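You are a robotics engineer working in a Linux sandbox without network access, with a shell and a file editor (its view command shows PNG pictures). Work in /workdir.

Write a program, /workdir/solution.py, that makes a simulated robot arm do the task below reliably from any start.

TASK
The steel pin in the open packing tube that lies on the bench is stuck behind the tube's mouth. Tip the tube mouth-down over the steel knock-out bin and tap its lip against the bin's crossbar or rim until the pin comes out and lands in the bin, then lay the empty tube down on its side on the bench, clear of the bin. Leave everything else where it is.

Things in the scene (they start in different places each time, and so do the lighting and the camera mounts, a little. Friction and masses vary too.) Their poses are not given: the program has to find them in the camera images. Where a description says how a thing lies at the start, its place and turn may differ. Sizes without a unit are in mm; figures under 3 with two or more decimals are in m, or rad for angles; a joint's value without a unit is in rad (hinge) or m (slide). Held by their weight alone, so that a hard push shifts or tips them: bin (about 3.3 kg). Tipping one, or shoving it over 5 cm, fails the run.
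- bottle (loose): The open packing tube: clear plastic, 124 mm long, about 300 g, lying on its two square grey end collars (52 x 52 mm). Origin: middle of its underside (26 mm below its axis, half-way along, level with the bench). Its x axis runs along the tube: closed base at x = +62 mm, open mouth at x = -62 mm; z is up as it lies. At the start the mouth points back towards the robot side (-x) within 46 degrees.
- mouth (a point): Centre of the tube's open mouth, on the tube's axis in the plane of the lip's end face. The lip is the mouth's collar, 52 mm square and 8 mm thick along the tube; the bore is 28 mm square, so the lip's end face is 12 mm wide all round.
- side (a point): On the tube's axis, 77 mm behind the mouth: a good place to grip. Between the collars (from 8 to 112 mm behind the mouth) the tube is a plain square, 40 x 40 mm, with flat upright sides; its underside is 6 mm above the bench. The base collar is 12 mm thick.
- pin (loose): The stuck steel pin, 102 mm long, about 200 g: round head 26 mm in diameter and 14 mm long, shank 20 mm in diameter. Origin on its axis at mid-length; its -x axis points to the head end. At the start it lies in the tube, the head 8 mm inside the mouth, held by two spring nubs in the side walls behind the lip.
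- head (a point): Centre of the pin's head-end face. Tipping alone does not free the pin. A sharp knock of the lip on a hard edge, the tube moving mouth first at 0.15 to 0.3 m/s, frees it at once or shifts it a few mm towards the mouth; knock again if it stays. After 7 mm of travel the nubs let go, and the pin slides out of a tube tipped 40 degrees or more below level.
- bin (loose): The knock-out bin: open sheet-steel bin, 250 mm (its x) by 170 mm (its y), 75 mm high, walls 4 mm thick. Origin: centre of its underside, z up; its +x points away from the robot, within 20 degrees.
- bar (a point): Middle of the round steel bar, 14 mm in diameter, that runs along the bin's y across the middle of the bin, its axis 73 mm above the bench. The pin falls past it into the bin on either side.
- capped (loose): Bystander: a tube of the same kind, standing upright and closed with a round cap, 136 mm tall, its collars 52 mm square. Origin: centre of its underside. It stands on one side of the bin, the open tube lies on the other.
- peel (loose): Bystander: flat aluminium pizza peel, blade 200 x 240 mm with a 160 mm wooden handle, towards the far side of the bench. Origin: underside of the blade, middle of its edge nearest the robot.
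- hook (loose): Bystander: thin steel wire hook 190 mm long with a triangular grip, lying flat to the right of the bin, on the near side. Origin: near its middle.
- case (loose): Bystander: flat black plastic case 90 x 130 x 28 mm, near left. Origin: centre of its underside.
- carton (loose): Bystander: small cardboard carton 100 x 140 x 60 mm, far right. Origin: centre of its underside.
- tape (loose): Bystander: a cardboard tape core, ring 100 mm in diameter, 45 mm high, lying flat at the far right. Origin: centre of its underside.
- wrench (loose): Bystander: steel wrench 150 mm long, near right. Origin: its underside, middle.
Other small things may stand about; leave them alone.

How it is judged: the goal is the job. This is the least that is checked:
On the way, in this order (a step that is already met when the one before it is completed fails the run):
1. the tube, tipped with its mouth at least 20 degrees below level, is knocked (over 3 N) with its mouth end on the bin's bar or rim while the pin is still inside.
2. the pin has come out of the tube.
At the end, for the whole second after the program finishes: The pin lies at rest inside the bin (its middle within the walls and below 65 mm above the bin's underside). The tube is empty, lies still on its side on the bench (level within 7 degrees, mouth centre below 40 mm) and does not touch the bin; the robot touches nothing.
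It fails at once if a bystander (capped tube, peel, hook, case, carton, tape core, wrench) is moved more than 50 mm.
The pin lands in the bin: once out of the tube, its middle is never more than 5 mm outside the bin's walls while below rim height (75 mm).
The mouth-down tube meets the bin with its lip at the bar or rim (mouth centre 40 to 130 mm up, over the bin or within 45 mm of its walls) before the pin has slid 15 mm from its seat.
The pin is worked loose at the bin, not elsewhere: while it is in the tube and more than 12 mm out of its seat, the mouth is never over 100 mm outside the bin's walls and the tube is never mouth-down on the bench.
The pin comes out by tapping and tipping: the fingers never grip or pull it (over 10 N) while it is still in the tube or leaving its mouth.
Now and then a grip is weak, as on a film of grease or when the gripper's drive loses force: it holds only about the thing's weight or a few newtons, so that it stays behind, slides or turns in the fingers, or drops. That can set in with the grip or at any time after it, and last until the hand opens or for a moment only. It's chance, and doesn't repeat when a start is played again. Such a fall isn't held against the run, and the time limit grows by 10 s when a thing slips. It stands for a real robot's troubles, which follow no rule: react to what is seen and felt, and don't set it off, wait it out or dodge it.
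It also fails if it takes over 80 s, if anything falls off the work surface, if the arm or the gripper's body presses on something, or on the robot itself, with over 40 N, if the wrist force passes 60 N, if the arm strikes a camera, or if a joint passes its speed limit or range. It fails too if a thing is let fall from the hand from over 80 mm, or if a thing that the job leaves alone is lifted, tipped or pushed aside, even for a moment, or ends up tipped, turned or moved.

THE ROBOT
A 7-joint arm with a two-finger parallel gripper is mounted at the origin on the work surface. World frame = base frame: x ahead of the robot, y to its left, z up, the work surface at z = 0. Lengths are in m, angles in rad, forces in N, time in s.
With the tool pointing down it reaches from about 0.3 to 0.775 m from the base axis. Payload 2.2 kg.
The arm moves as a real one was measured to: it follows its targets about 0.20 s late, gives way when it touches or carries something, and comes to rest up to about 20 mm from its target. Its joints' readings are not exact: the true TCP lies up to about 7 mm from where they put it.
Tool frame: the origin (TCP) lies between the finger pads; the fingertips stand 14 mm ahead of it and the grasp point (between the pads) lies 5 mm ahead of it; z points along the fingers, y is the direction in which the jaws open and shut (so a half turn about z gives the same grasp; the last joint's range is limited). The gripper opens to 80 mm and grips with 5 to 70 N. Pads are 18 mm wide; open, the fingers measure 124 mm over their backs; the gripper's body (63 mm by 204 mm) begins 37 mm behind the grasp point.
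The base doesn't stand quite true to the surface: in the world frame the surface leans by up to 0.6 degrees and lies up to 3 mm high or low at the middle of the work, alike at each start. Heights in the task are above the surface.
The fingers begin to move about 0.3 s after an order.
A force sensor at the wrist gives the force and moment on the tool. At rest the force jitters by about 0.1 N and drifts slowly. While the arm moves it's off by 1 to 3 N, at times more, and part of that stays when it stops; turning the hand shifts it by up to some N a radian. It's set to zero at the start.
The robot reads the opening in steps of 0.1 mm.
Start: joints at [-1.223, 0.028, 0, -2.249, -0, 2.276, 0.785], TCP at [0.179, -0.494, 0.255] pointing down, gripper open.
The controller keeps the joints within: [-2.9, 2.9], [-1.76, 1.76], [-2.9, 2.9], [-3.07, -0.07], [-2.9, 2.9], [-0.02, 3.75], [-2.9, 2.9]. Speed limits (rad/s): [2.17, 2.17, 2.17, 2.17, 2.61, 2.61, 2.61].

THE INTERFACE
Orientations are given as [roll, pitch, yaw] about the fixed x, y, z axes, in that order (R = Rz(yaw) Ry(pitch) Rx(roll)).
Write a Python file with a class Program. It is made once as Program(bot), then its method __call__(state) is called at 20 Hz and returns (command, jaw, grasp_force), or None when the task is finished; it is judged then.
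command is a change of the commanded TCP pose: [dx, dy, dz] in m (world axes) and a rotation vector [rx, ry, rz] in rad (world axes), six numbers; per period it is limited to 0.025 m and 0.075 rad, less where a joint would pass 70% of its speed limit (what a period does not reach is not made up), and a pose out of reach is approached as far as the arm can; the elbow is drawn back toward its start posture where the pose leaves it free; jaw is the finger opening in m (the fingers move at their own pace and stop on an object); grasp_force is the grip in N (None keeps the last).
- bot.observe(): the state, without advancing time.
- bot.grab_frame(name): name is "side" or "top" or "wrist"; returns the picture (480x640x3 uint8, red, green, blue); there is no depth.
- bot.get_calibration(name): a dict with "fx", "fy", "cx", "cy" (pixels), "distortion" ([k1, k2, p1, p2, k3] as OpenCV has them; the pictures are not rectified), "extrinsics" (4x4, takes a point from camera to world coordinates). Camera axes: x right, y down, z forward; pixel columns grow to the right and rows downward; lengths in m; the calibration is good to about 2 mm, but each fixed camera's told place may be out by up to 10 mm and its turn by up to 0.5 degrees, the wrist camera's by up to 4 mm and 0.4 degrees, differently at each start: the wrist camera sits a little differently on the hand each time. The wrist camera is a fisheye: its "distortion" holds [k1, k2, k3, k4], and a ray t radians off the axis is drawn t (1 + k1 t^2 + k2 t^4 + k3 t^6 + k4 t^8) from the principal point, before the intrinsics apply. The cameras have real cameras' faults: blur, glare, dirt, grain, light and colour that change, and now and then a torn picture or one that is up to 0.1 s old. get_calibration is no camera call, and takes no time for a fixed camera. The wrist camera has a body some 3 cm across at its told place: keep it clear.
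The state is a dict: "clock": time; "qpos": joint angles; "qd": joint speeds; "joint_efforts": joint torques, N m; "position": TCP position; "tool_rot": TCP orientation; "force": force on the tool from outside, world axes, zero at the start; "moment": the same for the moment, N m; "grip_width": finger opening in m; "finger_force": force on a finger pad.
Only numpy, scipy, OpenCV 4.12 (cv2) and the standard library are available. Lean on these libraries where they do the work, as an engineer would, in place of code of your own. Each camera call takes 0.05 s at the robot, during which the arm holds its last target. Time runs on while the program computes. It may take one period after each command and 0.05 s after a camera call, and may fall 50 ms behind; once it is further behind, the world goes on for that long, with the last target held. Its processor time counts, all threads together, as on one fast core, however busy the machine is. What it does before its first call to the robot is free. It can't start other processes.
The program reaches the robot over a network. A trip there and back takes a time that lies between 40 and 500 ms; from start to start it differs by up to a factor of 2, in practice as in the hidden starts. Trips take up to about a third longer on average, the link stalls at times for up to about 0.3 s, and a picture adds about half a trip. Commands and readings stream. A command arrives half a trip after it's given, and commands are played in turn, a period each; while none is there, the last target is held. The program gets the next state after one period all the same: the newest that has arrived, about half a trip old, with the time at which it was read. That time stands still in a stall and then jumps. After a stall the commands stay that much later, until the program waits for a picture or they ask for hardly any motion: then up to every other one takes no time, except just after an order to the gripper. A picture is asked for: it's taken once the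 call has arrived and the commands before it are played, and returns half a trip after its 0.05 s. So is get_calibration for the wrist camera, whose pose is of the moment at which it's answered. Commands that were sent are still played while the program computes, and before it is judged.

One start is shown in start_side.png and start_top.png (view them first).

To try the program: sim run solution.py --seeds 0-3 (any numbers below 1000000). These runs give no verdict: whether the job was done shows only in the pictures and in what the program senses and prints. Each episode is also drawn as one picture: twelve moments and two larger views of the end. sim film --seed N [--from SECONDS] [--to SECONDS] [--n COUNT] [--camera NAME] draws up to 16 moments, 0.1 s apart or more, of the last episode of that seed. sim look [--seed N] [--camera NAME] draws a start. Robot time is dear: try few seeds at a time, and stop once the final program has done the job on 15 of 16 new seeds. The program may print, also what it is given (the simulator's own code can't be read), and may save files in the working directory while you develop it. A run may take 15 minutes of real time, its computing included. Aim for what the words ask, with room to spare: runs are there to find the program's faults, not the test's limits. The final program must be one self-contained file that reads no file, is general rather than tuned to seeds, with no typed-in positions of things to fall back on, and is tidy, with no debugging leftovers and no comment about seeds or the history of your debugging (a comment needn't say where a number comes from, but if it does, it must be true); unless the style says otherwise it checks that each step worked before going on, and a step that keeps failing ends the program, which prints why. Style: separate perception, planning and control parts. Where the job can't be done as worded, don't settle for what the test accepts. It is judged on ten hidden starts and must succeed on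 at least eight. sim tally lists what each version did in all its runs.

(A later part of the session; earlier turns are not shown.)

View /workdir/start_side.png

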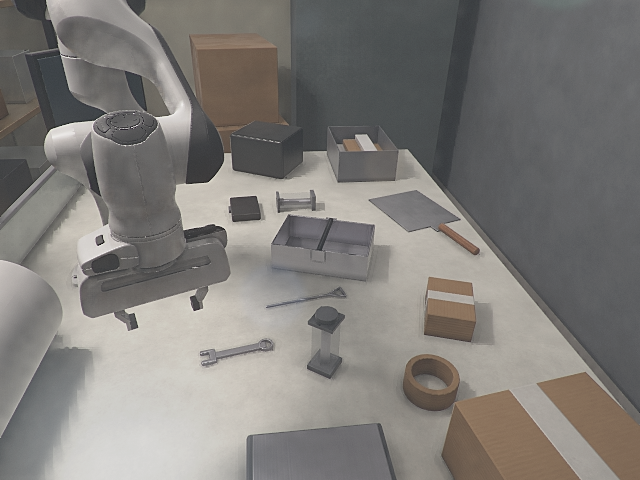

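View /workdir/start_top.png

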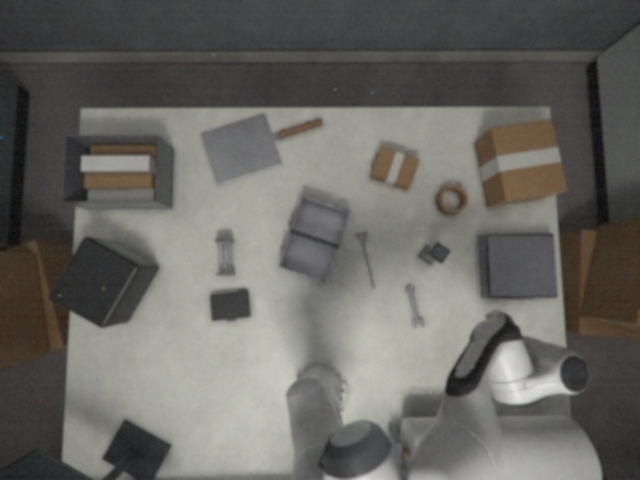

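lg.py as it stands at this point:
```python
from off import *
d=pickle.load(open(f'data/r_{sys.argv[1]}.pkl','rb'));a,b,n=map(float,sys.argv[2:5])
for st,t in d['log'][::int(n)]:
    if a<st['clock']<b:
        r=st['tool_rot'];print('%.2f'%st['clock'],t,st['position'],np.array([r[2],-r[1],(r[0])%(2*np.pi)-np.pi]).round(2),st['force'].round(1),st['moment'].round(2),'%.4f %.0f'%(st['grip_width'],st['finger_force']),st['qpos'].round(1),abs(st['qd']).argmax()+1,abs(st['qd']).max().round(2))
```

```bash
cd /workdir; python3 lg.py 598_51 11 19 1 | cut -c1-170;  python3 lg.py 639_30 16.5 20 2 | cut -c1-170; python3 vr.py 598_51
```

View /workdir/m.png

```text
11.02 [ 0.446 -0.268  0.044  0.534  0.     0.   ] [ 0.439 -0.269  0.046] [ 0.55 -0.01  0.01] [ 0.  -0.4 -0.1] [0.01 0.   0.01] 0.0643 0 [-0.5  0.5 -0.  -2.3  0.   2.8 -0.
11.05 [ 0.446 -0.268  0.044  0.534  0.     0.   ] [ 0.439 -0.269  0.046] [ 0.55 -0.01  0.01] [ 0.  -0.4  0. ] [ 0.01  0.01 -0.  ] 0.0612 0 [-0.5  0.5 -0.  -2.3  0.   2.8 
11.09 [ 0.446 -0.268  0.044  0.534  0.     0.   ] [ 0.439 -0.269  0.046] [ 0.55 -0.01  0.01] [-0.1 -0.3  0.1] [ 0.02  0.02 -0.  ] 0.0571 0 [-0.5  0.5 -0.  -2.3  0.   2.8 
11.16 [ 0.446 -0.268  0.044  0.534  0.     0.   ] [ 0.439 -0.269  0.046] [ 0.55 -0.01  0.01] [ 0.  -0.4 -0. ] [0.02 0.01 0.01] 0.0505 0 [-0.5  0.5 -0.  -2.3  0.   2.8 -0.
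11.20 [ 0.446 -0.268  0.044  0.534  0.     0.   ] [ 0.439 -0.269  0.046] [ 0.55 -0.01  0.01] [ 0.1 -0.3  0. ] [0.01 0.01 0.  ] 0.0464 0 [-0.5  0.5 -0.  -2.3  0.   2.8 -0.
11.27 [ 0.446 -0.268  0.044  0.534  0.     0.   ] [ 0.439 -0.269  0.046] [ 0.55 -0.01  0.01] [-1.4 -0.2  1. ] [-0.01  0.2  -0.06] 0.0400 48 [-0.5  0.5 -0.  -2.3  0.   2.8
11.52 [ 0.446 -0.268  0.044  0.534  0.     0.   ] [ 0.439 -0.269  0.046] [ 0.55 -0.01  0.01] [-0.4 -0.5 -0.4] [-0.08  0.03  0.03] 0.0397 69 [-0.5  0.5 -0.  -2.3  0.   2.8
11.57 [ 0.446 -0.268  0.044  0.534  0.     0.   ] [ 0.439 -0.269  0.046] [ 0.55 -0.01  0.01] [-0.3 -0.4 -0.4] [-0.07  0.04  0.03] 0.0397 69 [-0.5  0.5 -0.  -2.3  0.   2.8
11.62 [ 0.446 -0.268  0.047  0.534  0.     0.   ] [ 0.439 -0.269  0.046] [ 0.55 -0.01  0.01] [-0.3 -0.4 -0.3] [-0.06  0.04  0.03] 0.0397 69 [-0.5  0.5 -0.  -2.3  0.   2.8
11.68 [ 0.446 -0.268  0.055  0.534  0.     0.   ] [ 0.439 -0.269  0.046] [ 0.55 -0.01  0.01] [-0.4 -0.5 -0.2] [-0.07  0.03  0.03] 0.0397 69 [-0.5  0.5 -0.  -2.3  0.   2.8
11.72 [ 0.446 -0.268  0.065  0.534  0.     0.   ] [ 0.439 -0.269  0.046] [ 0.55 -0.01  0.01] [-0.4 -0.5 -0.3] [-0.08  0.04  0.03] 0.0397 69 [-0.5  0.5 -0.  -2.3  0.   2.8
11.78 [ 0.446 -0.268  0.076  0.534  0.     0.   ] [ 0.439 -0.269  0.046] [ 0.55 -0.01  0.01] [-0.2 -0.4 -0.2] [-0.07  0.04  0.03] 0.0397 69 [-0.5  0.5 -0.  -2.3  0.   2.8
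11.82 [ 0.446 -0.268  0.086  0.534  0.     0.   ] [ 0.439 -0.269  0.046] [ 0.55 -0.01  0.01] [-0.4 -0.4 -0.4] [-0.07  0.04  0.03] 0.0397 69 [-0.5  0.5 -0.  -2.3  0.   2.8
11.88 [ 0.446 -0.268  0.096  0.534  0.     0.   ] [ 0.439 -0.269  0.046] [ 0.55 -0.01  0.01] [-0.4 -0.5 -0.2] [-0.08  0.03  0.03] 0.0397 69 [-0.5  0.5 -0.  -2.3  0.   2.8
11.92 [ 0.445 -0.268  0.105  0.534  0.     0.   ] [ 0.439 -0.269  0.046] [ 0.55 -0.01  0.01] [-0.4 -0.4 -0.3] [-0.07  0.04  0.04] 0.0397 69 [-0.5  0.5 -0.  -2.3  0.   2.8
11.95 [ 0.444 -0.269  0.115  0.534  0.     0.   ] [ 0.439 -0.269  0.046] [ 0.55 -0.01  0.01] [-0.5 -0.4 -0.2] [-0.07  0.05  0.03] 0.0397 69 [-0.5  0.5 -0.  -2.3  0.   2.8
12.03 [ 0.443 -0.269  0.126  0.534  0.     0.   ] [ 0.44  -0.269  0.046] [ 0.55 -0.01  0.01] [-0.  -0.5 -4.7] [-0.03  0.02 -0.  ] 0.0397 69 [-0.5  0.5 -0.  -2.3  0.   2.8
12.07 [ 0.442 -0.269  0.136  0.534  0.     0.   ] [ 0.44  -0.27   0.046] [ 0.55 -0.01  0.01] [ 0.1  0.2 -6.4] [ 0.   -0.02  0.01] 0.0397 69 [-0.5  0.5 -0.  -2.3  0.   2.8
12.12 [ 0.441 -0.269  0.145  0.534  0.     0.   ] [ 0.44  -0.27   0.048] [ 0.55 -0.01  0.01] [ 0.2 -0.  -6.1] [-0.   -0.02  0.02] 0.0397 69 [-0.5  0.5 -0.  -2.3  0.   2.8
12.18 [ 0.44  -0.269  0.15   0.534  0.     0.   ] [ 0.441 -0.27   0.051] [ 0.55 -0.01  0.01] [ 0.6 -0.4 -6.5] [ 0.02 -0.    0.02] 0.0397 69 [-0.5  0.4 -0.  -2.3  0.   2.7
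12.21 [ 0.44  -0.269  0.151  0.534  0.     0.   ] [ 0.441 -0.27   0.055] [ 0.55 -0.01  0.01] [ 1.1 -1.8 -6.8] [0.02 0.   0.03] 0.0397 69 [-0.5  0.4 -0.  -2.3  0.   2.7 -0
12.28 [ 0.44  -0.269  0.151  0.534  0.     0.   ] [ 0.443 -0.271  0.064] [ 0.55 -0.01  0.01] [ 0.1 -2.  -6.7] [ 0.02 -0.    0.  ] 0.0397 69 [-0.5  0.4 -0.  -2.3  0.   2.7
12.32 [ 0.44  -0.269  0.151  0.534  0.     0.   ] [ 0.444 -0.272  0.073] [ 0.55 -0.01  0.01] [ 0.5 -0.9 -6.2] [ 0.01 -0.04  0.  ] 0.0397 69 [-0.5  0.4 -0.  -2.3  0.   2.7
12.38 [ 0.44  -0.269  0.151  0.534  0.     0.   ] [ 0.445 -0.272  0.084] [ 0.55 -0.    0.01] [-0.2  0.5 -5.3] [-0.02 -0.03  0.  ] 0.0397 69 [-0.5  0.4 -0.  -2.3  0.   2.7
12.41 [ 0.44  -0.269  0.151  0.534  0.     0.   ] [ 0.445 -0.273  0.091] [ 0.55 -0.    0.01] [-0.2 -0.4 -5.1] [ 0.   -0.03  0.02] 0.0397 69 [-0.5  0.4 -0.  -2.3  0.   2.7
12.47 [ 0.44  -0.269  0.151  0.534  0.     0.   ] [ 0.446 -0.273  0.106] [ 0.55 -0.    0.01] [-1.1  0.  -5.4] [-0.   -0.04 -0.01] 0.0397 69 [-0.5  0.3 -0.  -2.3  0.   2.6
12.53 [ 0.44  -0.269  0.151  0.534  0.     0.   ] [ 0.447 -0.274  0.117] [ 0.55 -0.    0.01] [-0.5 -1.8 -4.8] [-0.   -0.06 -0.  ] 0.0397 69 [-0.5  0.3 -0.  -2.3  0.   2.6
12.57 [ 0.44  -0.269  0.151  0.534  0.     0.   ] [ 0.447 -0.274  0.127] [ 0.55 -0.    0.01] [-0.6 -1.  -3.6] [-0.02 -0.06 -0.  ] 0.0397 69 [-0.5  0.3 -0.  -2.3  0.   2.6
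12.62 [ 0.44  -0.269  0.151  0.534  0.     0.   ] [ 0.447 -0.274  0.135] [ 0.55 -0.    0.  ] [ 0.4 -0.6 -3.2] [-0.02 -0.05  0.01] 0.0397 69 [-0.5  0.3 -0.  -2.3  0.   2.6
12.68 [ 0.44  -0.269  0.151  0.534  0.     0.   ] [ 0.446 -0.273  0.14 ] [0.55 0.   0.  ] [ 1.  -1.  -4.2] [-0.   -0.02  0.01] 0.0397 69 [-0.5  0.2 -0.  -2.3  0.   2.6 -0
12.71 [ 0.44  -0.268  0.152  0.541  0.     0.   ] [ 0.446 -0.273  0.142] [0.55 0.   0.  ] [ 0.6 -0.6 -3.3] [ 0.   -0.01  0.01] 0.0397 69 [-0.5  0.2 -0.  -2.3  0.   2.6 -0
13.33 [ 0.442 -0.264  0.152  0.559  0.     0.   ] [ 0.439 -0.269  0.139] [ 0.55 -0.    0.01] [ 0.  -0.3 -5.2] [-0.   -0.02 -0.  ] 0.0397 69 [-0.5  0.2 -0.  -2.3  0.   2.6
13.38 [ 0.445 -0.258  0.154  0.588  0.     0.   ] [ 0.439 -0.269  0.139] [ 0.55 -0.    0.01] [ 0.1 -0.3 -5.2] [-0.01 -0.03  0.01] 0.0397 69 [-0.5  0.2 -0.  -2.3  0.   2.6
13.43 [ 0.449 -0.251  0.155  0.627  0.     0.   ] [ 0.439 -0.269  0.139] [ 0.55 -0.    0.01] [ 0.1 -0.3 -5.4] [ 0.   -0.03  0.02] 0.0397 69 [-0.5  0.2 -0.  -2.3  0.   2.6
13.47 [ 0.454 -0.241  0.157  0.672  0.     0.   ] [ 0.439 -0.269  0.139] [ 0.55 -0.    0.01] [ 0.2 -0.4 -5.2] [-0.01 -0.04  0.01] 0.0397 69 [-0.5  0.2 -0.  -2.3  0.   2.6
13.52 [ 0.459 -0.231  0.159  0.724  0.     0.   ] [ 0.439 -0.269  0.139] [ 0.55 -0.    0.01] [ 0.2 -0.4 -5.2] [-0.   -0.02  0.01] 0.0397 69 [-0.5  0.2 -0.  -2.3  0.   2.6
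13.58 [ 0.464 -0.22   0.162  0.781  0.     0.   ] [ 0.439 -0.269  0.139] [ 0.55 -0.    0.01] [ 0.  -0.3 -5.3] [-0.   -0.01  0.01] 0.0397 69 [-0.5  0.2 -0.  -2.3  0.   2.6
13.63 [ 0.47  -0.208  0.164  0.841  0.     0.   ] [ 0.439 -0.269  0.139] [ 0.55 -0.    0.01] [-0.1 -0.6 -5.2] [-0.04 -0.01  0.  ] 0.0397 69 [-0.5  0.2 -0.  -2.3  0.   2.6
13.68 [ 0.476 -0.195  0.167  0.903  0.     0.   ] [ 0.44  -0.269  0.139] [ 0.55 -0.    0.01] [-0.7 -1.2 -5.2] [-0.13  0.05 -0.01] 0.0397 69 [-0.5  0.2 -0.  -2.3  0.   2.6
13.73 [ 0.483 -0.183  0.17   0.966  0.     0.   ] [ 0.441 -0.267  0.139] [ 0.56 -0.    0.01] [-0.8 -1.8 -5.8] [-0.19  0.09  0.  ] 0.0397 69 [-0.5  0.2  0.  -2.3  0.   2.6
13.78 [ 0.489 -0.171  0.172  1.027  0.     0.   ] [ 0.443 -0.263  0.139] [ 0.58 -0.    0.01] [-1.2 -2.9 -5.4] [-0.22  0.12  0.01] 0.0397 69 [-0.5  0.2  0.  -2.3  0.   2.6
13.83 [ 0.495 -0.159  0.175  1.086  0.     0.   ] [ 0.446 -0.258  0.14 ] [0.61 0.   0.01] [ 0.5 -2.8 -6.6] [-0.23  0.1   0.01] 0.0397 69 [-0.5  0.2  0.  -2.3  0.   2.6 -0
13.88 [ 0.5   -0.148  0.177  1.141  0.     0.   ] [ 0.45  -0.252  0.14 ] [0.64 0.   0.01] [-0.3 -1.7 -6.6] [-0.25  0.09  0.01] 0.0397 69 [-0.5  0.2  0.  -2.3  0.   2.6 -0
13.93 [ 0.505 -0.138  0.179  1.19   0.001  0.   ] [ 0.455 -0.242  0.141] [0.68 0.01 0.02] [-0.3 -1.8 -6.2] [-0.2   0.06 -0.  ] 0.0397 69 [-0.5  0.2  0.  -2.3  0.   2.5 -0
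13.98 [ 0.509 -0.129  0.181  1.233  0.006  0.   ] [ 0.461 -0.229  0.143] [0.74 0.01 0.02] [-2.2 -1.5 -5.7] [-0.17  0.02 -0.01] 0.0397 69 [-0.5  0.2  0.1 -2.3  0.   2.5 -0
14.03 [ 0.513 -0.121  0.183  1.267  0.013  0.   ] [ 0.466 -0.219  0.145] [0.78 0.01 0.02] [-1.1 -1.8 -8.3] [-0.13  0.    0.01] 0.0397 69 [-0.5  0.2  0.1 -2.3  0.   2.5 -0
14.08 [ 0.516 -0.115  0.184  1.292  0.022  0.   ] [ 0.473 -0.203  0.148] [0.85 0.01 0.02] [-1.2 -2.3 -6.3] [-0.06  0.    0.02] 0.0397 69 [-0.5  0.2  0.1 -2.3 -0.   2.5 -0
14.13 [ 0.518 -0.111  0.185  1.305  0.034  0.   ] [ 0.479 -0.189  0.15 ] [0.91 0.02 0.02] [ 1.1 -0.7 -4.6] [ 0.02 -0.03  0.01] 0.0397 69 [-0.5  0.2  0.1 -2.3 -0.   2.5 -0
14.18 [ 0.52  -0.109  0.185  1.307  0.048  0.   ] [ 0.485 -0.176  0.153] [0.96 0.02 0.02] [ 1.2 -1.4 -6.8] [ 0.03 -0.03  0.01] 0.0397 69 [-0.5  0.2  0.1 -2.3 -0.   2.5 -0
14.21 [ 0.521 -0.107  0.186  1.307  0.065  0.   ] [ 0.488 -0.169  0.155] [0.99 0.02 0.02] [ 0.  -1.2 -6.7] [ 0.05 -0.03  0.02] 0.0397 69 [-0.5  0.2  0.1 -2.3 -0.   2.5 -0
14.28 [ 0.522 -0.104  0.186  1.307  0.084  0.   ] [ 0.496 -0.151  0.159] [1.07 0.02 0.01] [ 1.   1.5 -3.9] [ 0.04 -0.03  0.01] 0.0397 69 [-0.4  0.2  0.1 -2.3 -0.   2.5 -0
14.32 [ 0.523 -0.102  0.187  1.307  0.104  0.   ] [ 0.499 -0.142  0.161] [1.12 0.02 0.01] [ 1.1  1.4 -4.9] [ 0.11 -0.04  0.01] 0.0397 69 [-0.4  0.2  0.2 -2.3 -0.   2.5 -0
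14.38 [ 0.525 -0.099  0.187  1.307  0.126  0.   ] [ 0.504 -0.13   0.164] [1.17 0.02 0.01] [-0.8  1.9 -5.5] [ 0.16 -0.05  0.02] 0.0397 69 [-0.4  0.2  0.2 -2.3 -0.   2.5 -0
14.43 [ 0.526 -0.096  0.188  1.307  0.151  0.   ] [ 0.508 -0.123  0.166] [1.21 0.03 0.01] [ 0.5  1.3 -5.8] [ 0.16 -0.06  0.02] 0.0397 69 [-0.4  0.2  0.2 -2.3 -0.   2.5 -0
14.48 [ 0.528 -0.092  0.189  1.307  0.176  0.   ] [ 0.511 -0.116  0.168] [1.24 0.03 0.01] [ 1.   0.5 -5.7] [ 0.11 -0.07  0.03] 0.0397 69 [-0.4  0.2  0.2 -2.3 -0.   2.5 -0
14.53 [ 0.53  -0.089  0.189  1.307  0.204  0.   ] [ 0.513 -0.112  0.169] [1.26 0.03 0.01] [ 0.1  1.1 -4.9] [ 0.09 -0.05  0.02] 0.0397 69 [-0.4  0.2  0.2 -2.3  0.   2.5 -0
14.57 [ 0.531 -0.085  0.19   1.307  0.232  0.   ] [ 0.514 -0.109  0.17 ] [1.27 0.04 0.01] [ 1.2  0.8 -5.4] [ 0.04 -0.04  0.02] 0.0397 69 [-0.4  0.2  0.2 -2.3  0.   2.5 -0
14.63 [ 0.533 -0.081  0.191  1.307  0.262  0.   ] [ 0.516 -0.106  0.171] [1.28 0.05 0.01] [ 1.  1. -6.] [-0.06  0.02  0.01] 0.0397 69 [-0.4  0.2  0.2 -2.3  0.   2.5 -0.7]
14.68 [ 0.535 -0.077  0.192  1.307  0.293  0.   ] [ 0.516 -0.105  0.172] [1.29 0.07 0.01] [ 0.6  0.4 -5.5] [-0.17  0.04  0.01] 0.0397 69 [-0.4  0.2  0.2 -2.3  0.1  2.5 -0
14.73 [ 0.537 -0.073  0.192  1.307  0.325  0.   ] [ 0.517 -0.103  0.172] [1.29 0.09 0.01] [ 0.3 -0.6 -5.4] [-0.24  0.05 -0.  ] 0.0397 69 [-0.4  0.2  0.2 -2.3  0.1  2.5 -0
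14.78 [ 0.54  -0.069  0.193  1.307  0.358  0.   ] [ 0.518 -0.102  0.173] [1.29 0.1  0.01] [ 0.1  0.3 -6.5] [-0.3   0.09  0.02] 0.0397 69 [-0.4  0.2  0.2 -2.3  0.1  2.5 -0
14.83 [ 0.542 -0.064  0.194  1.307  0.392  0.   ] [ 0.519 -0.099  0.173] [1.29 0.13 0.01] [ 0.3 -0.5 -6.2] [-0.38  0.11  0.01] 0.0397 69 [-0.4  0.2  0.2 -2.3  0.1  2.5 -0
14.88 [ 0.544 -0.06   0.195  1.307  0.426  0.   ] [ 0.52  -0.097  0.174] [1.29 0.15 0.01] [ 0.5 -1.  -5.4] [-0.41  0.11  0.  ] 0.0397 69 [-0.4  0.2  0.2 -2.3  0.2  2.5 -0
14.93 [ 0.546 -0.055  0.196  1.307  0.461  0.   ] [ 0.521 -0.093  0.175] [1.29 0.17 0.01] [-0.7 -0.2 -6.3] [-0.48  0.13 -0.01] 0.0397 69 [-0.4  0.2  0.2 -2.3  0.2  2.5 -0
14.97 [ 0.549 -0.051  0.197  1.307  0.496  0.   ] [ 0.522 -0.09   0.176] [1.29 0.2  0.01] [ 1.2 -0.8 -5.4] [-0.52  0.15  0.  ] 0.0397 69 [-0.4  0.2  0.2 -2.3  0.3  2.4 -0
15.03 [ 0.551 -0.046  0.198  1.307  0.532  0.   ] [ 0.524 -0.085  0.178] [1.29 0.23 0.02] [ 1.4  0.2 -6.1] [-0.58  0.17  0.01] 0.0397 69 [-0.4  0.2  0.2 -2.3  0.3  2.4 -0
15.07 [ 0.553 -0.041  0.199  1.307  0.568  0.   ] [ 0.525 -0.082  0.179] [1.29 0.25 0.02] [ 0.8 -0.8 -3.8] [-0.65  0.17  0.03] 0.0397 69 [-0.4  0.2  0.2 -2.3  0.3  2.4 -1
15.13 [ 0.555 -0.037  0.2    1.307  0.604  0.   ] [ 0.527 -0.077  0.18 ] [1.29 0.28 0.02] [ 1.5 -0.7 -5.8] [-0.72  0.2   0.01] 0.0397 69 [-0.4  0.2  0.2 -2.3  0.4  2.4 -1
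15.17 [ 0.558 -0.032  0.2    1.307  0.64   0.   ] [ 0.528 -0.074  0.181] [1.29 0.3  0.02] [ 0.9 -0.7 -5.1] [-0.76  0.23  0.02] 0.0397 69 [-0.4  0.2  0.2 -2.3  0.4  2.4 -1
15.22 [ 0.56  -0.027  0.201  1.307  0.676  0.   ] [ 0.53  -0.069  0.183] [1.29 0.34 0.02] [-0.1 -0.2 -4.9] [-0.85  0.25  0.01] 0.0397 69 [-0.4  0.2  0.2 -2.3  0.5  2.4 -1
15.28 [ 0.562 -0.023  0.202  1.307  0.711  0.   ] [ 0.532 -0.064  0.184] [1.29 0.38 0.02] [-0.1  0.2 -6. ] [-0.95  0.27  0.02] 0.0397 69 [-0.4  0.2  0.2 -2.3  0.5  2.4 -1
15.33 [ 0.565 -0.018  0.203  1.307  0.746  0.   ] [ 0.533 -0.06   0.185] [1.29 0.41 0.02] [-0.5 -0.2 -5.5] [-1.03  0.29  0.02] 0.0397 69 [-0.4  0.2  0.2 -2.3  0.5  2.4 -1
15.38 [ 0.567 -0.014  0.204  1.307  0.781  0.   ] [ 0.535 -0.055  0.186] [1.29 0.44 0.02] [ 0.3  0.3 -4.8] [-1.1   0.31  0.02] 0.0397 69 [-0.4  0.2  0.2 -2.2  0.6  2.4 -1
15.43 [ 0.569 -0.009  0.205  1.307  0.815  0.   ] [ 0.537 -0.051  0.186] [1.29 0.48 0.02] [ 0.7 -0.3 -4.1] [-1.18  0.34  0.02] 0.0397 69 [-0.4  0.2  0.3 -2.2  0.6  2.4 -1
15.48 [ 0.571 -0.005  0.206  1.307  0.848  0.   ] [ 0.539 -0.047  0.187] [1.29 0.51 0.02] [ 0.4  0.  -4.9] [-1.27  0.35  0.01] 0.0397 69 [-0.5  0.2  0.3 -2.2  0.7  2.3 -1
15.53 [ 0.573 -0.001  0.207  1.307  0.881  0.   ] [ 0.542 -0.042  0.188] [1.28 0.55 0.02] [ 0.8 -0.3 -6.2] [-1.34  0.37  0.02] 0.0397 69 [-0.5  0.2  0.3 -2.2  0.7  2.3 -1
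15.58 [0.575 0.003 0.207 1.307 0.912 0.   ] [ 0.544 -0.037  0.189] [1.28 0.58 0.02] [ 1.4 -0.6 -4.3] [-1.41  0.39  0.02] 0.0397 69 [-0.5  0.2  0.3 -2.2  0.7  2.3 -1.3] 5 
15.63 [0.577 0.007 0.208 1.307 0.943 0.   ] [ 0.546 -0.033  0.189] [1.28 0.61 0.03] [ 0.3 -1.4 -5. ] [-1.47  0.4   0.03] 0.0397 69 [-0.5  0.2  0.3 -2.2  0.8  2.3 -1.3] 5 
15.68 [0.579 0.011 0.209 1.307 0.972 0.   ] [ 0.548 -0.028  0.19 ] [1.28 0.65 0.03] [-1.2 -1.2 -3.4] [-1.55  0.43  0.02] 0.0397 69 [-0.5  0.2  0.3 -2.2  0.8  2.3 -1.3] 5 
15.72 [0.581 0.015 0.21  1.307 0.999 0.   ] [ 0.55  -0.025  0.19 ] [1.28 0.67 0.03] [-0.4 -0.6 -4.9] [-1.59  0.45  0.02] 0.0397 69 [-0.5  0.2  0.3 -2.2  0.8  2.3 -1.3] 5 
15.78 [0.583 0.018 0.21  1.307 1.026 0.   ] [ 0.552 -0.019  0.191] [1.28 0.72 0.03] [ 0.5 -1.2 -5.1] [-1.69  0.46  0.02] 0.0397 69 [-0.5  0.3  0.3 -2.2  0.9  2.3 -1.3] 5 
15.82 [0.584 0.021 0.211 1.307 1.051 0.   ] [ 0.554 -0.016  0.192] [1.28 0.74 0.03] [ 2.  -0.1 -5.6] [-1.73  0.47  0.01] 0.0397 69 [-0.5  0.3  0.3 -2.2  0.9  2.2 -1.4] 5 
15.86 [0.586 0.024 0.211 1.307 1.074 0.   ] [ 0.556 -0.013  0.192] [1.28 0.77 0.03] [ 1.9 -0.3 -5.8] [-1.76  0.49  0.01] 0.0397 69 [-0.5  0.3  0.3 -2.2  0.9  2.2 -1.4] 5 
15.93 [0.587 0.027 0.212 1.307 1.095 0.   ] [ 0.559 -0.006  0.193] [1.28 0.81 0.03] [ 0.7 -0.3 -5.4] [-1.84  0.5   0.02] 0.0397 69 [-0.5  0.3  0.3 -2.2  1.   2.2 -1.4] 5 
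15.97 [0.588 0.029 0.212 1.307 1.114 0.   ] [ 0.561 -0.003  0.194] [1.28 0.84 0.03] [-0.6 -0.4 -4. ] [-1.91  0.51  0.  ] 0.0397 69 [-0.5  0.3  0.3 -2.2  1.   2.2 -1.4] 5 
16.03 [0.59  0.032 0.213 1.307 1.132 0.   ] [0.563 0.002 0.195] [1.28 0.87 0.04] [ 1.8 -0.5 -5. ] [-1.94  0.55  0.02] 0.0397 69 [-0.5  0.3  0.3 -2.2  1.   2.2 -1.4] 5 0.5
16.08 [0.591 0.034 0.213 1.307 1.147 0.   ] [0.565 0.006 0.195] [1.27 0.9  0.04] [ 1.  -1.2 -4.5] [-2.01  0.54  0.02] 0.0397 69 [-0.5  0.3  0.3 -2.2  1.   2.2 -1.5] 5 0.4
16.12 [0.591 0.035 0.214 1.307 1.16  0.   ] [0.566 0.008 0.196] [1.27 0.92 0.04] [ 1.  -1.  -5.4] [-2.02  0.58  0.01] 0.0397 69 [-0.5  0.3  0.3 -2.2  1.1  2.2 -1.5] 5 0.4
16.18 [0.592 0.037 0.214 1.307 1.17  0.   ] [0.569 0.013 0.196] [1.27 0.96 0.04] [ 0.8 -1.2 -4.5] [-2.08  0.57  0.02] 0.0397 69 [-0.5  0.3  0.3 -2.1  1.1  2.1 -1.5] 5 0.4
16.23 [0.593 0.038 0.214 1.307 1.178 0.   ] [0.57  0.016 0.197] [1.27 0.98 0.04] [ 1.1 -0.8 -4.4] [-2.11  0.59  0.03] 0.0397 69 [-0.5  0.3  0.3 -2.1  1.1  2.1 -1.5] 5 0.3
16.27 [0.593 0.038 0.214 1.307 1.184 0.   ] [0.572 0.018 0.197] [1.27 1.   0.04] [ 0.5 -0.7 -4.9] [-2.12  0.59  0.02] 0.0397 69 [-0.5  0.3  0.3 -2.1  1.1  2.1 -1.5] 5 0.3
16.33 [0.593 0.039 0.214 1.307 1.186 0.   ] [0.574 0.022 0.197] [1.27 1.03 0.04] [ 1.4 -0.1 -5.1] [-2.17  0.6   0.04] 0.0397 69 [-0.5  0.4  0.3 -2.1  1.1  2.1 -1.5] 5 0.3
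16.38 [0.593 0.039 0.214 1.307 1.186 0.   ] [0.575 0.024 0.198] [1.27 1.04 0.04] [ 0.3  0.1 -5. ] [-2.2   0.6   0.02] 0.0397 69 [-0.5  0.4  0.4 -2.1  1.2  2.1 -1.5] 5 0.2
16.43 [0.593 0.039 0.214 1.307 1.186 0.   ] [0.577 0.027 0.198] [1.27 1.06 0.05] [ 1.   0.4 -4.9] [-2.23  0.62  0.03] 0.0397 69 [-0.5  0.4  0.4 -2.1  1.2  2.1 -1.5] 5 0.2
16.48 [0.593 0.039 0.214 1.307 1.186 0.   ] [0.578 0.029 0.198] [1.27 1.08 0.05] [ 0.7 -0.1 -5.4] [-2.24  0.62  0.02] 0.0397 69 [-0.5  0.4  0.4 -2.1  1.2  2.1 -1.6] 5 0.2
16.53 [0.593 0.039 0.214 1.307 1.186 0.   ] [0.579 0.031 0.198] [1.26 1.1  0.05] [ 0.5  0.1 -4.6] [-2.25  0.63 -0.  ] 0.0397 69 [-0.5  0.4  0.4 -2.1  1.2  2.1 -1.6] 5 0.1
16.58 [0.593 0.039 0.214 1.307 1.186 0.   ] [0.58  0.032 0.198] [1.26 1.11 0.05] [ 1.   0.1 -5.3] [-2.26  0.63  0.02] 0.0397 69 [-0.5  0.4  0.4 -2.1  1.2  2.1 -1.6] 5 0.1
16.63 [0.593 0.039 0.214 1.307 1.186 0.   ] [0.581 0.034 0.198] [1.26 1.12 0.05] [ 0.3  0.4 -4.9] [-2.28  0.63  0.02] 0.0397 69 [-0.5  0.4  0.4 -2.1  1.2  2.1 -1.6] 5 0.1
16.68 [0.593 0.039 0.214 1.307 1.186 0.   ] [0.582 0.034 0.198] [1.26 1.12 0.05] [ 0.2  0.3 -4.7] [-2.29  0.63  0.02] 0.0397 69 [-0.5  0.4  0.4 -2.1  1.2  2.1 -1.6] 2 0.0
16.73 [0.593 0.039 0.214 1.307 1.186 0.   ] [0.583 0.035 0.198] [1.26 1.13 0.05] [ 0.4  0.2 -4.9] [-2.31  0.64  0.01] 0.0397 69 [-0.6  0.4  0.4 -2.1  1.2  2.  -1.6] 2 0.0
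16.78 [0.593 0.039 0.214 1.307 1.186 0.   ] [0.583 0.035 0.198] [1.26 1.13 0.05] [ 0.5  0.4 -5.1] [-2.33  0.64  0.01] 0.0397 69 [-0.6  0.4  0.4 -2.1  1.2  2.  -1.6] 2 0.0
16.83 [0.593 0.039 0.214 1.307 1.186 0.   ] [0.583 0.035 0.198] [1.26 1.13 0.05] [ 0.4  0.2 -5.2] [-2.35  0.64  0.01] 0.0397 69 [-0.6  0.4  0.4 -2.1  1.2  2.  -1.6] 2 0.0
16.88 [0.593 0.039 0.214 1.307 1.186 0.   ] [0.584 0.035 0.198] [1.26 1.14 0.05] [ 0.4 -0.1 -5. ] [-2.33  0.64  0.02] 0.0397 69 [-0.6  0.4  0.4 -2.1  1.2  2.  -1.6] 4 0.0
17.38 [0.593 0.039 0.214 1.307 1.186 0.   ] [0.586 0.036 0.202] [1.27 1.14 0.04] [ 0.3  0.2 -3. ] [-1.89  0.53 -0.  ] 0.0396 70 [-0.6  0.4  0.4 -2.1  1.2  2.  -1.6] 4 0.0
17.42 [0.593 0.039 0.214 1.307 1.186 0.   ] [0.586 0.036 0.202] [1.27 1.14 0.04] [ 0.5 -0.2 -2.9] [-1.9   0.54  0.02] 0.0396 70 [-0.6  0.4  0.4 -2.1  1.2  2.  -1.6] 4 0.0
17.46 [0.593 0.039 0.214 1.307 1.186 0.   ] [0.586 0.036 0.202] [1.28 1.14 0.04] [ 0.7 -0.2 -3.4] [-1.89  0.54  0.03] 0.0396 70 [-0.6  0.4  0.4 -2.1  1.2  2.  -1.6] 7 0.0
17.52 [0.593 0.039 0.201 1.307 1.186 0.   ] [0.586 0.036 0.202] [1.28 1.14 0.04] [ 0.5 -0.1 -3.5] [-1.91  0.56  0.03] 0.0396 70 [-0.6  0.4  0.4 -2.1  1.2  2.  -1.6] 1 0.0
17.57 [0.593 0.039 0.188 1.307 1.186 0.   ] [0.586 0.036 0.202] [1.28 1.14 0.04] [ 0.6 -0.2 -3.5] [-1.9   0.54  0.02] 0.0396 70 [-0.6  0.4  0.4 -2.1  1.2  2.  -1.6] 1 0.0
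17.61 [0.593 0.039 0.175 1.307 1.186 0.   ] [0.586 0.036 0.202] [1.28 1.14 0.04] [ 0.1 -0.3 -3.5] [-1.89  0.55  0.02] 0.0396 70 [-0.6  0.4  0.4 -2.1  1.2  2.  -1.6] 1 0.0
17.68 [0.593 0.039 0.162 1.307 1.186 0.   ] [0.586 0.035 0.202] [1.27 1.14 0.04] [ 0.  -0.3 -3.5] [-1.91  0.55  0.03] 0.0396 70 [-0.6  0.4  0.4 -2.1  1.2  2.  -1.6] 1 0.0
17.70 [0.593 0.039 0.149 1.307 1.186 0.   ] [0.586 0.035 0.202] [1.27 1.14 0.04] [ 0.2 -0.2 -3.3] [-1.9   0.54  0.02] 0.0396 70 [-0.6  0.4  0.4 -2.1  1.2  2.  -1.6] 1 0.0
17.77 [0.593 0.039 0.136 1.307 1.186 0.   ] [0.586 0.035 0.202] [1.27 1.14 0.04] [ 0.4 -0.2 -3.5] [-1.89  0.55  0.02] 0.0396 70 [-0.6  0.4  0.4 -2.1  1.2  2.  -1.6] 3 0.0
17.82 [0.593 0.039 0.136 1.307 1.186 0.   ] [0.586 0.035 0.202] [1.27 1.14 0.04] [ 0.4 -0.1 -2.9] [-1.85  0.54  0.02] 0.0396 70 [-0.6  0.4  0.4 -2.1  1.2  2.  -1.6] 2 0.0
17.87 [0.593 0.039 0.136 1.307 1.186 0.   ] [0.586 0.035 0.202] [1.28 1.14 0.04] [ 0.4 -0.1 -2.2] [-1.78  0.5  -0.04] 0.0396 70 [-0.6  0.4  0.4 -2.1  1.2  2.  -1.6] 7 0.0
17.90 [0.593 0.039 0.146 1.307 1.186 0.   ] [0.586 0.036 0.2  ] [1.28 1.15 0.04] [ 1.2 -0.8 -1.5] [-1.75  0.48 -0.03] 0.0396 70 [-0.6  0.4  0.4 -2.1  1.2  2.  -1.6] 7 0.1
17.98 [0.593 0.039 0.156 1.307 1.186 0.   ] [0.584 0.036 0.194] [1.28 1.15 0.03] [ 1.6 -0.4 -0.1] [-1.65  0.45  0.02] 0.0396 70 [-0.6  0.4  0.4 -2.1  1.2  2.  -1.6] 2 0.2
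18.02 [0.593 0.039 0.166 1.307 1.186 0.   ] [0.583 0.036 0.186] [1.28 1.15 0.04] [ 1.3  0.1 -0.4] [-1.72  0.47  0.01] 0.0396 70 [-0.6  0.4  0.4 -2.1  1.2  2.  -1.6] 2 0.3
18.07 [0.593 0.039 0.175 1.307 1.186 0.   ] [0.582 0.036 0.177] [1.28 1.15 0.04] [ 0.3  0.9 -1.4] [-1.77  0.5   0.02] 0.0396 70 [-0.6  0.5  0.4 -2.1  1.2  2.1 -1.6] 2 0.4
18.12 [0.593 0.039 0.185 1.307 1.186 0.   ] [0.58  0.036 0.163] [1.28 1.15 0.04] [ 1.1 -0.8 -2.1] [-1.93  0.53  0.04] 0.0396 70 [-0.6  0.5  0.4 -2.1  1.2  2.1 -1.6] 2 0.5
18.17 [0.593 0.039 0.195 1.307 1.186 0.   ] [0.58  0.037 0.154] [1.28 1.15 0.05] [-12.6  -5.7  45. ] [ 7.32 -0.39  1.45] 0.0396 70 [-0.6  0.5  0.4 -2.1  1.2  2.1 -1.7] 6 
18.21 [0.593 0.039 0.205 1.307 1.186 0.   ] [0.581 0.038 0.153] [1.27 1.18 0.05] [-1.4  2.8 13.9] [ 2.32 -0.07  0.8 ] 0.0396 70 [-0.6  0.5  0.4 -2.1  1.2  2.1 -1.7] 6 0.2
18.27 [0.593 0.039 0.214 1.307 1.186 0.   ] [0.583 0.04  0.154] [1.27 1.19 0.06] [-3.5  1.4  9.7] [0.91 0.45 0.96] 0.0396 70 [-0.6  0.5  0.4 -2.1  1.2  2.  -1.7] 4 0.09
18.32 [0.593 0.039 0.214 1.307 1.186 0.   ] [0.584 0.04  0.154] [1.28 1.19 0.05] [-0.9  0.9  0.3] [-1.15  0.48  0.24] 0.0396 70 [-0.6  0.5  0.4 -2.1  1.2  2.  -1.7] 6 0.0
18.38 [0.593 0.039 0.214 1.307 1.186 0.   ] [0.585 0.04  0.155] [1.28 1.19 0.04] [-0.   0.1 -2.4] [-1.82  0.52  0.08] 0.0396 70 [-0.6  0.5  0.4 -2.1  1.2  2.  -1.7] 4 0.0
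18.43 [0.593 0.039 0.214 1.307 1.186 0.   ] [0.586 0.039 0.156] [1.29 1.19 0.03] [ 0.2  0.2 -3.8] [-2.06  0.57  0.01] 0.0396 70 [-0.6  0.5  0.4 -2.1  1.2  2.  -1.7] 2 0.0
18.48 [0.593 0.039 0.214 1.307 1.186 0.   ] [0.587 0.038 0.158] [1.3  1.19 0.02] [-0.2 -0.2 -4.6] [-2.08  0.58  0.05] 0.0396 70 [-0.6  0.5  0.4 -2.1  1.2  2.  -1.7] 2 0.1
18.52 [0.593 0.039 0.214 1.307 1.186 0.   ] [0.588 0.037 0.161] [1.3  1.19 0.02] [ 0.4 -1.  -4.6] [-2.09  0.59  0.03] 0.0396 70 [-0.6  0.5  0.4 -2.1  1.2  2.  -1.7] 2 0.1
18.57 [0.593 0.039 0.214 1.307 1.186 0.   ] [0.59  0.036 0.168] [1.31 1.19 0.01] [-0.4  0.2 -5.1] [-2.08  0.6   0.04] 0.0396 70 [-0.6  0.5  0.4 -2.1  1.2  2.  -1.7] 2 0.2
18.62 [0.593 0.039 0.214 1.307 1.186 0.   ] [0.592 0.036 0.176] [1.31 1.18 0.  ] [ 0.6  0.1 -5.6] [-1.99  0.57  0.  ] 0.0396 70 [-0.6  0.5  0.4 -2.1  1.2  2.  -1.6] 2 0.3
18.68 [0.593 0.039 0.214 1.307 1.186 0.   ] [0.594 0.035 0.184] [ 1.32  1.18 -0.01] [ 0.5 -0.  -3.8] [-1.88  0.53 -0.  ] 0.0396 70 [-0.6  0.5  0.4 -2.1  1.2  2.  -1.6] 2 
18.73 [0.593 0.039 0.214 1.307 1.186 0.   ] [0.596 0.035 0.192] [ 1.32  1.18 -0.02] [ 0.8  0.7 -2.9] [-1.79  0.53 -0.02] 0.0396 70 [-0.6  0.5  0.4 -2.1  1.2  2.  -1.6] 2 
18.77 [0.593 0.039 0.214 1.307 1.186 0.   ] [0.597 0.034 0.198] [ 1.33  1.18 -0.03] [ 0.2 -0.1 -3. ] [-1.79  0.52 -0.04] 0.0396 70 [-0.6  0.5  0.4 -2.1  1.2  2.  -1.6] 2 
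18.82 [0.593 0.039 0.214 1.307 1.186 0.   ] [0.598 0.035 0.202] [ 1.34  1.17 -0.04] [ 0.8  0.3 -2.8] [-1.77  0.52 -0.03] 0.0396 70 [-0.6  0.4  0.4 -2.1  1.2  2.  -1.6] 2 
18.86 [0.593 0.039 0.214 1.307 1.186 0.   ] [0.598 0.035 0.204] [ 1.34  1.17 -0.04] [ 1.   0.7 -3. ] [-1.78  0.53 -0.02] 0.0396 70 [-0.6  0.4  0.4 -2.1  1.2  2.  -1.6] 2 
18.92 [0.593 0.039 0.214 1.307 1.186 0.   ] [0.598 0.035 0.205] [ 1.34  1.17 -0.04] [-0.  -0.  -2.3] [-1.81  0.56 -0.01] 0.0396 70 [-0.6  0.4  0.4 -2.1  1.2  2.  -1.6] 2 
18.98 [0.593 0.039 0.214 1.307 1.186 0.   ] [0.597 0.035 0.205] [ 1.34  1.17 -0.04] [ 0.4 -0.1 -3. ] [-1.88  0.57 -0.01] 0.0396 70 [-0.6  0.4  0.4 -2.1  1.2  2.  -1.6] 4 
16.57 [0.62  0.066 0.202 1.396 0.837 0.   ] [0.598 0.1   0.182] [1.37 0.42 0.03] [ 1.2 -0.7 -6.5] [-1.06  0.07  0.01] 0.0396 70 [-0.2  0.4  0.3 -2.1  0.5  2.4 -0.9] 7 0.9
16.66 [0.623 0.059 0.204 1.396 0.904 0.   ] [0.6   0.093 0.184] [1.37 0.48 0.02] [-0.1 -1.6 -4.9] [-1.23  0.15  0.03] 0.0396 70 [-0.2  0.4  0.3 -2.1  0.6  2.4 -0.9] 7 0.8
16.77 [0.625 0.053 0.206 1.396 0.967 0.   ] [0.6   0.085 0.184] [1.37 0.54 0.02] [-1.  -1.5 -4.4] [-1.46  0.23  0.08] 0.0396 70 [-0.3  0.4  0.4 -2.1  0.6  2.4 -1. ] 7 0.8
16.86 [0.628 0.047 0.207 1.396 1.026 0.   ] [0.6   0.078 0.185] [1.37 0.6  0.03] [-0.4 -1.9 -5.9] [-1.55  0.27  0.07] 0.0396 70 [-0.3  0.4  0.4 -2.1  0.7  2.4 -1.1] 7 0.7
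16.97 [0.631 0.042 0.208 1.396 1.08  0.   ] [0.602 0.071 0.186] [1.37 0.68 0.03] [ 1.1 -1.3 -4.8] [-1.72  0.27  0.06] 0.0396 70 [-0.4  0.4  0.4 -2.   0.8  2.3 -1.2] 7 0.6
17.07 [0.633 0.037 0.209 1.396 1.128 0.   ] [0.604 0.064 0.188] [1.36 0.74 0.03] [ 0.9 -1.7 -4.9] [-1.84  0.3   0.07] 0.0396 70 [-0.4  0.4  0.4 -2.   0.8  2.3 -1.3] 7 0.5
17.17 [0.635 0.033 0.21  1.396 1.17  0.   ] [0.607 0.057 0.189] [1.36 0.81 0.03] [ 2.1 -1.9 -5.6] [-1.93  0.29  0.03] 0.0396 70 [-0.4  0.4  0.4 -2.   0.9  2.2 -1.3] 7 0.5
17.27 [0.636 0.03  0.211 1.396 1.203 0.   ] [0.61  0.051 0.191] [1.36 0.87 0.04] [ 1.4 -2.  -4.1] [-2.08  0.32  0.05] 0.0396 70 [-0.5  0.4  0.4 -2.   0.9  2.2 -1.4] 6 0.4
17.37 [0.637 0.027 0.212 1.396 1.229 0.   ] [0.613 0.045 0.192] [1.36 0.93 0.04] [-0.4 -2.  -4.5] [-2.17  0.35  0.06] 0.0396 70 [-0.5  0.5  0.4 -2.   1.   2.2 -1.4] 6 0.4
17.45 [0.638 0.026 0.212 1.396 1.245 0.   ] [0.615 0.041 0.193] [1.36 0.98 0.04] [-0.1 -1.5 -6. ] [-2.27  0.34  0.04] 0.0396 70 [-0.5  0.5  0.4 -2.   1.   2.1 -1.4] 6 0.4
17.56 [0.638 0.025 0.212 1.396 1.25  0.   ] [0.618 0.036 0.194] [1.35 1.03 0.05] [-0.5 -2.4 -5. ] [-2.34  0.37  0.04] 0.0396 70 [-0.6  0.5  0.4 -1.9  1.   2.1 -1.4] 6 0.3
17.66 [0.638 0.025 0.212 1.396 1.25  0.   ] [0.621 0.031 0.194] [1.35 1.08 0.05] [-0.6 -2.4 -6.6] [-2.39  0.38  0.04] 0.0396 70 [-0.6  0.5  0.4 -1.9  1.   2.  -1.5] 6 0.3
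17.77 [0.638 0.025 0.212 1.396 1.25  0.   ] [0.623 0.027 0.195] [1.34 1.12 0.05] [ 0.2 -1.1 -7.4] [-2.44  0.4   0.04] 0.0396 70 [-0.6  0.6  0.4 -1.9  1.   2.  -1.5] 6 0.2
17.87 [0.638 0.025 0.212 1.396 1.25  0.   ] [0.625 0.024 0.195] [1.34 1.15 0.06] [ 0.1 -2.8 -7.2] [-2.48  0.4   0.03] 0.0396 70 [-0.6  0.6  0.4 -1.9  1.1  2.  -1.5] 6 0.1
17.97 [0.638 0.025 0.212 1.396 1.25  0.   ] [0.627 0.022 0.195] [1.34 1.17 0.06] [ 0.  -1.8 -6.8] [-2.48  0.41  0.03] 0.0396 70 [-0.6  0.6  0.4 -1.9  1.1  2.  -1.5] 2 0.1
18.07 [0.638 0.025 0.212 1.396 1.25  0.   ] [0.629 0.021 0.195] [1.34 1.19 0.06] [ 0.5 -2.2 -6.1] [-2.51  0.41  0.03] 0.0396 70 [-0.6  0.6  0.4 -1.9  1.1  2.  -1.5] 2 0.0
18.77 [0.638 0.025 0.212 1.396 1.25  0.   ] [0.633 0.023 0.201] [1.36 1.21 0.03] [-0.3 -1.7 -4. ] [-2.11  0.41  0.11] 0.0396 70 [-0.6  0.6  0.5 -1.8  1.1  2.  -1.5] 7 0.0
18.85 [0.638 0.025 0.212 1.396 1.25  0.   ] [0.633 0.023 0.201] [1.36 1.21 0.03] [-0.  -1.7 -3.9] [-2.08  0.35  0.05] 0.0396 70 [-0.6  0.6  0.5 -1.8  1.1  2.  -1.5] 1 0.0
18.98 [0.638 0.025 0.186 1.396 1.25  0.   ] [0.633 0.022 0.201] [1.36 1.21 0.03] [ 0.  -1.7 -3.9] [-2.08  0.35  0.05] 0.0396 70 [-0.6  0.6  0.5 -1.8  1.1  2.  -1.5] 1 0.0
19.07 [0.638 0.025 0.16  1.396 1.25  0.   ] [0.633 0.022 0.201] [1.36 1.21 0.03] [-0.1 -1.7 -3.8] [-2.08  0.37  0.06] 0.0396 70 [-0.6  0.6  0.5 -1.8  1.1  2.  -1.5] 1 0.0
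19.17 [0.638 0.025 0.134 1.396 1.25  0.   ] [0.633 0.022 0.201] [1.36 1.21 0.03] [-0.3 -1.7 -3.9] [-2.07  0.37  0.05] 0.0396 70 [-0.6  0.6  0.5 -1.8  1.1  2.  -1.5] 3 0.0
19.27 [0.638 0.025 0.134 1.396 1.25  0.   ] [0.633 0.022 0.201] [1.36 1.21 0.03] [ 0.  -1.6 -2.8] [-1.97  0.33  0.02] 0.0396 70 [-0.6  0.6  0.5 -1.8  1.1  2.  -1.5] 2 0.0
19.37 [0.638 0.025 0.154 1.396 1.25  0.   ] [0.632 0.023 0.198] [1.36 1.21 0.04] [ 1.  -1.1 -2.2] [-1.91  0.27 -0.03] 0.0396 70 [-0.6  0.6  0.5 -1.8  1.1  2.  -1.5] 2 0.1
19.47 [0.638 0.025 0.173 1.396 1.25  0.   ] [0.63  0.024 0.187] [1.36 1.22 0.04] [ 0.1 -0.8 -2.3] [-1.9   0.29  0.03] 0.0396 70 [-0.6  0.6  0.5 -1.8  1.1  2.  -1.5] 2 0.3
19.57 [0.638 0.025 0.193 1.396 1.25  0.   ] [0.628 0.024 0.165] [1.35 1.22 0.05] [ 0.8 -1.4 -4. ] [-1.99  0.33  0.02] 0.0396 70 [-0.6  0.7  0.5 -1.8  1.1  2.  -1.6] 2 0.4
19.67 [0.638 0.025 0.212 1.396 1.25  0.   ] [0.629 0.025 0.157] [1.34 1.25 0.07] [-2.9  2.6 14.2] [2.5  0.18 0.78] 0.0396 70 [-0.6  0.7  0.5 -1.8  1.1  2.  -1.6] 2 0.25
19.76 [0.638 0.025 0.212 1.396 1.25  0.   ] [0.631 0.026 0.157] [1.34 1.27 0.07] [-1.4 -0.1  4.1] [-0.21  0.4   0.47] 0.0396 70 [-0.6  0.7  0.5 -1.8  1.1  2.  -1.6] 4 0.0
19.88 [0.638 0.025 0.212 1.396 1.25  0.   ] [0.633 0.026 0.158] [1.35 1.27 0.05] [-0.2 -1.1 -4. ] [-2.08  0.37  0.09] 0.0396 70 [-0.6  0.7  0.5 -1.8  1.1  2.  -1.6] 6 0.0
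19.98 [0.638 0.025 0.212 1.396 1.25  0.   ] [0.635 0.025 0.162] [1.37 1.26 0.03] [-0.  -2.1 -5.6] [-2.28  0.38  0.06] 0.0396 70 [-0.6  0.7  0.5 -1.8  1.1  2.  -1.6] 2 0.1
```

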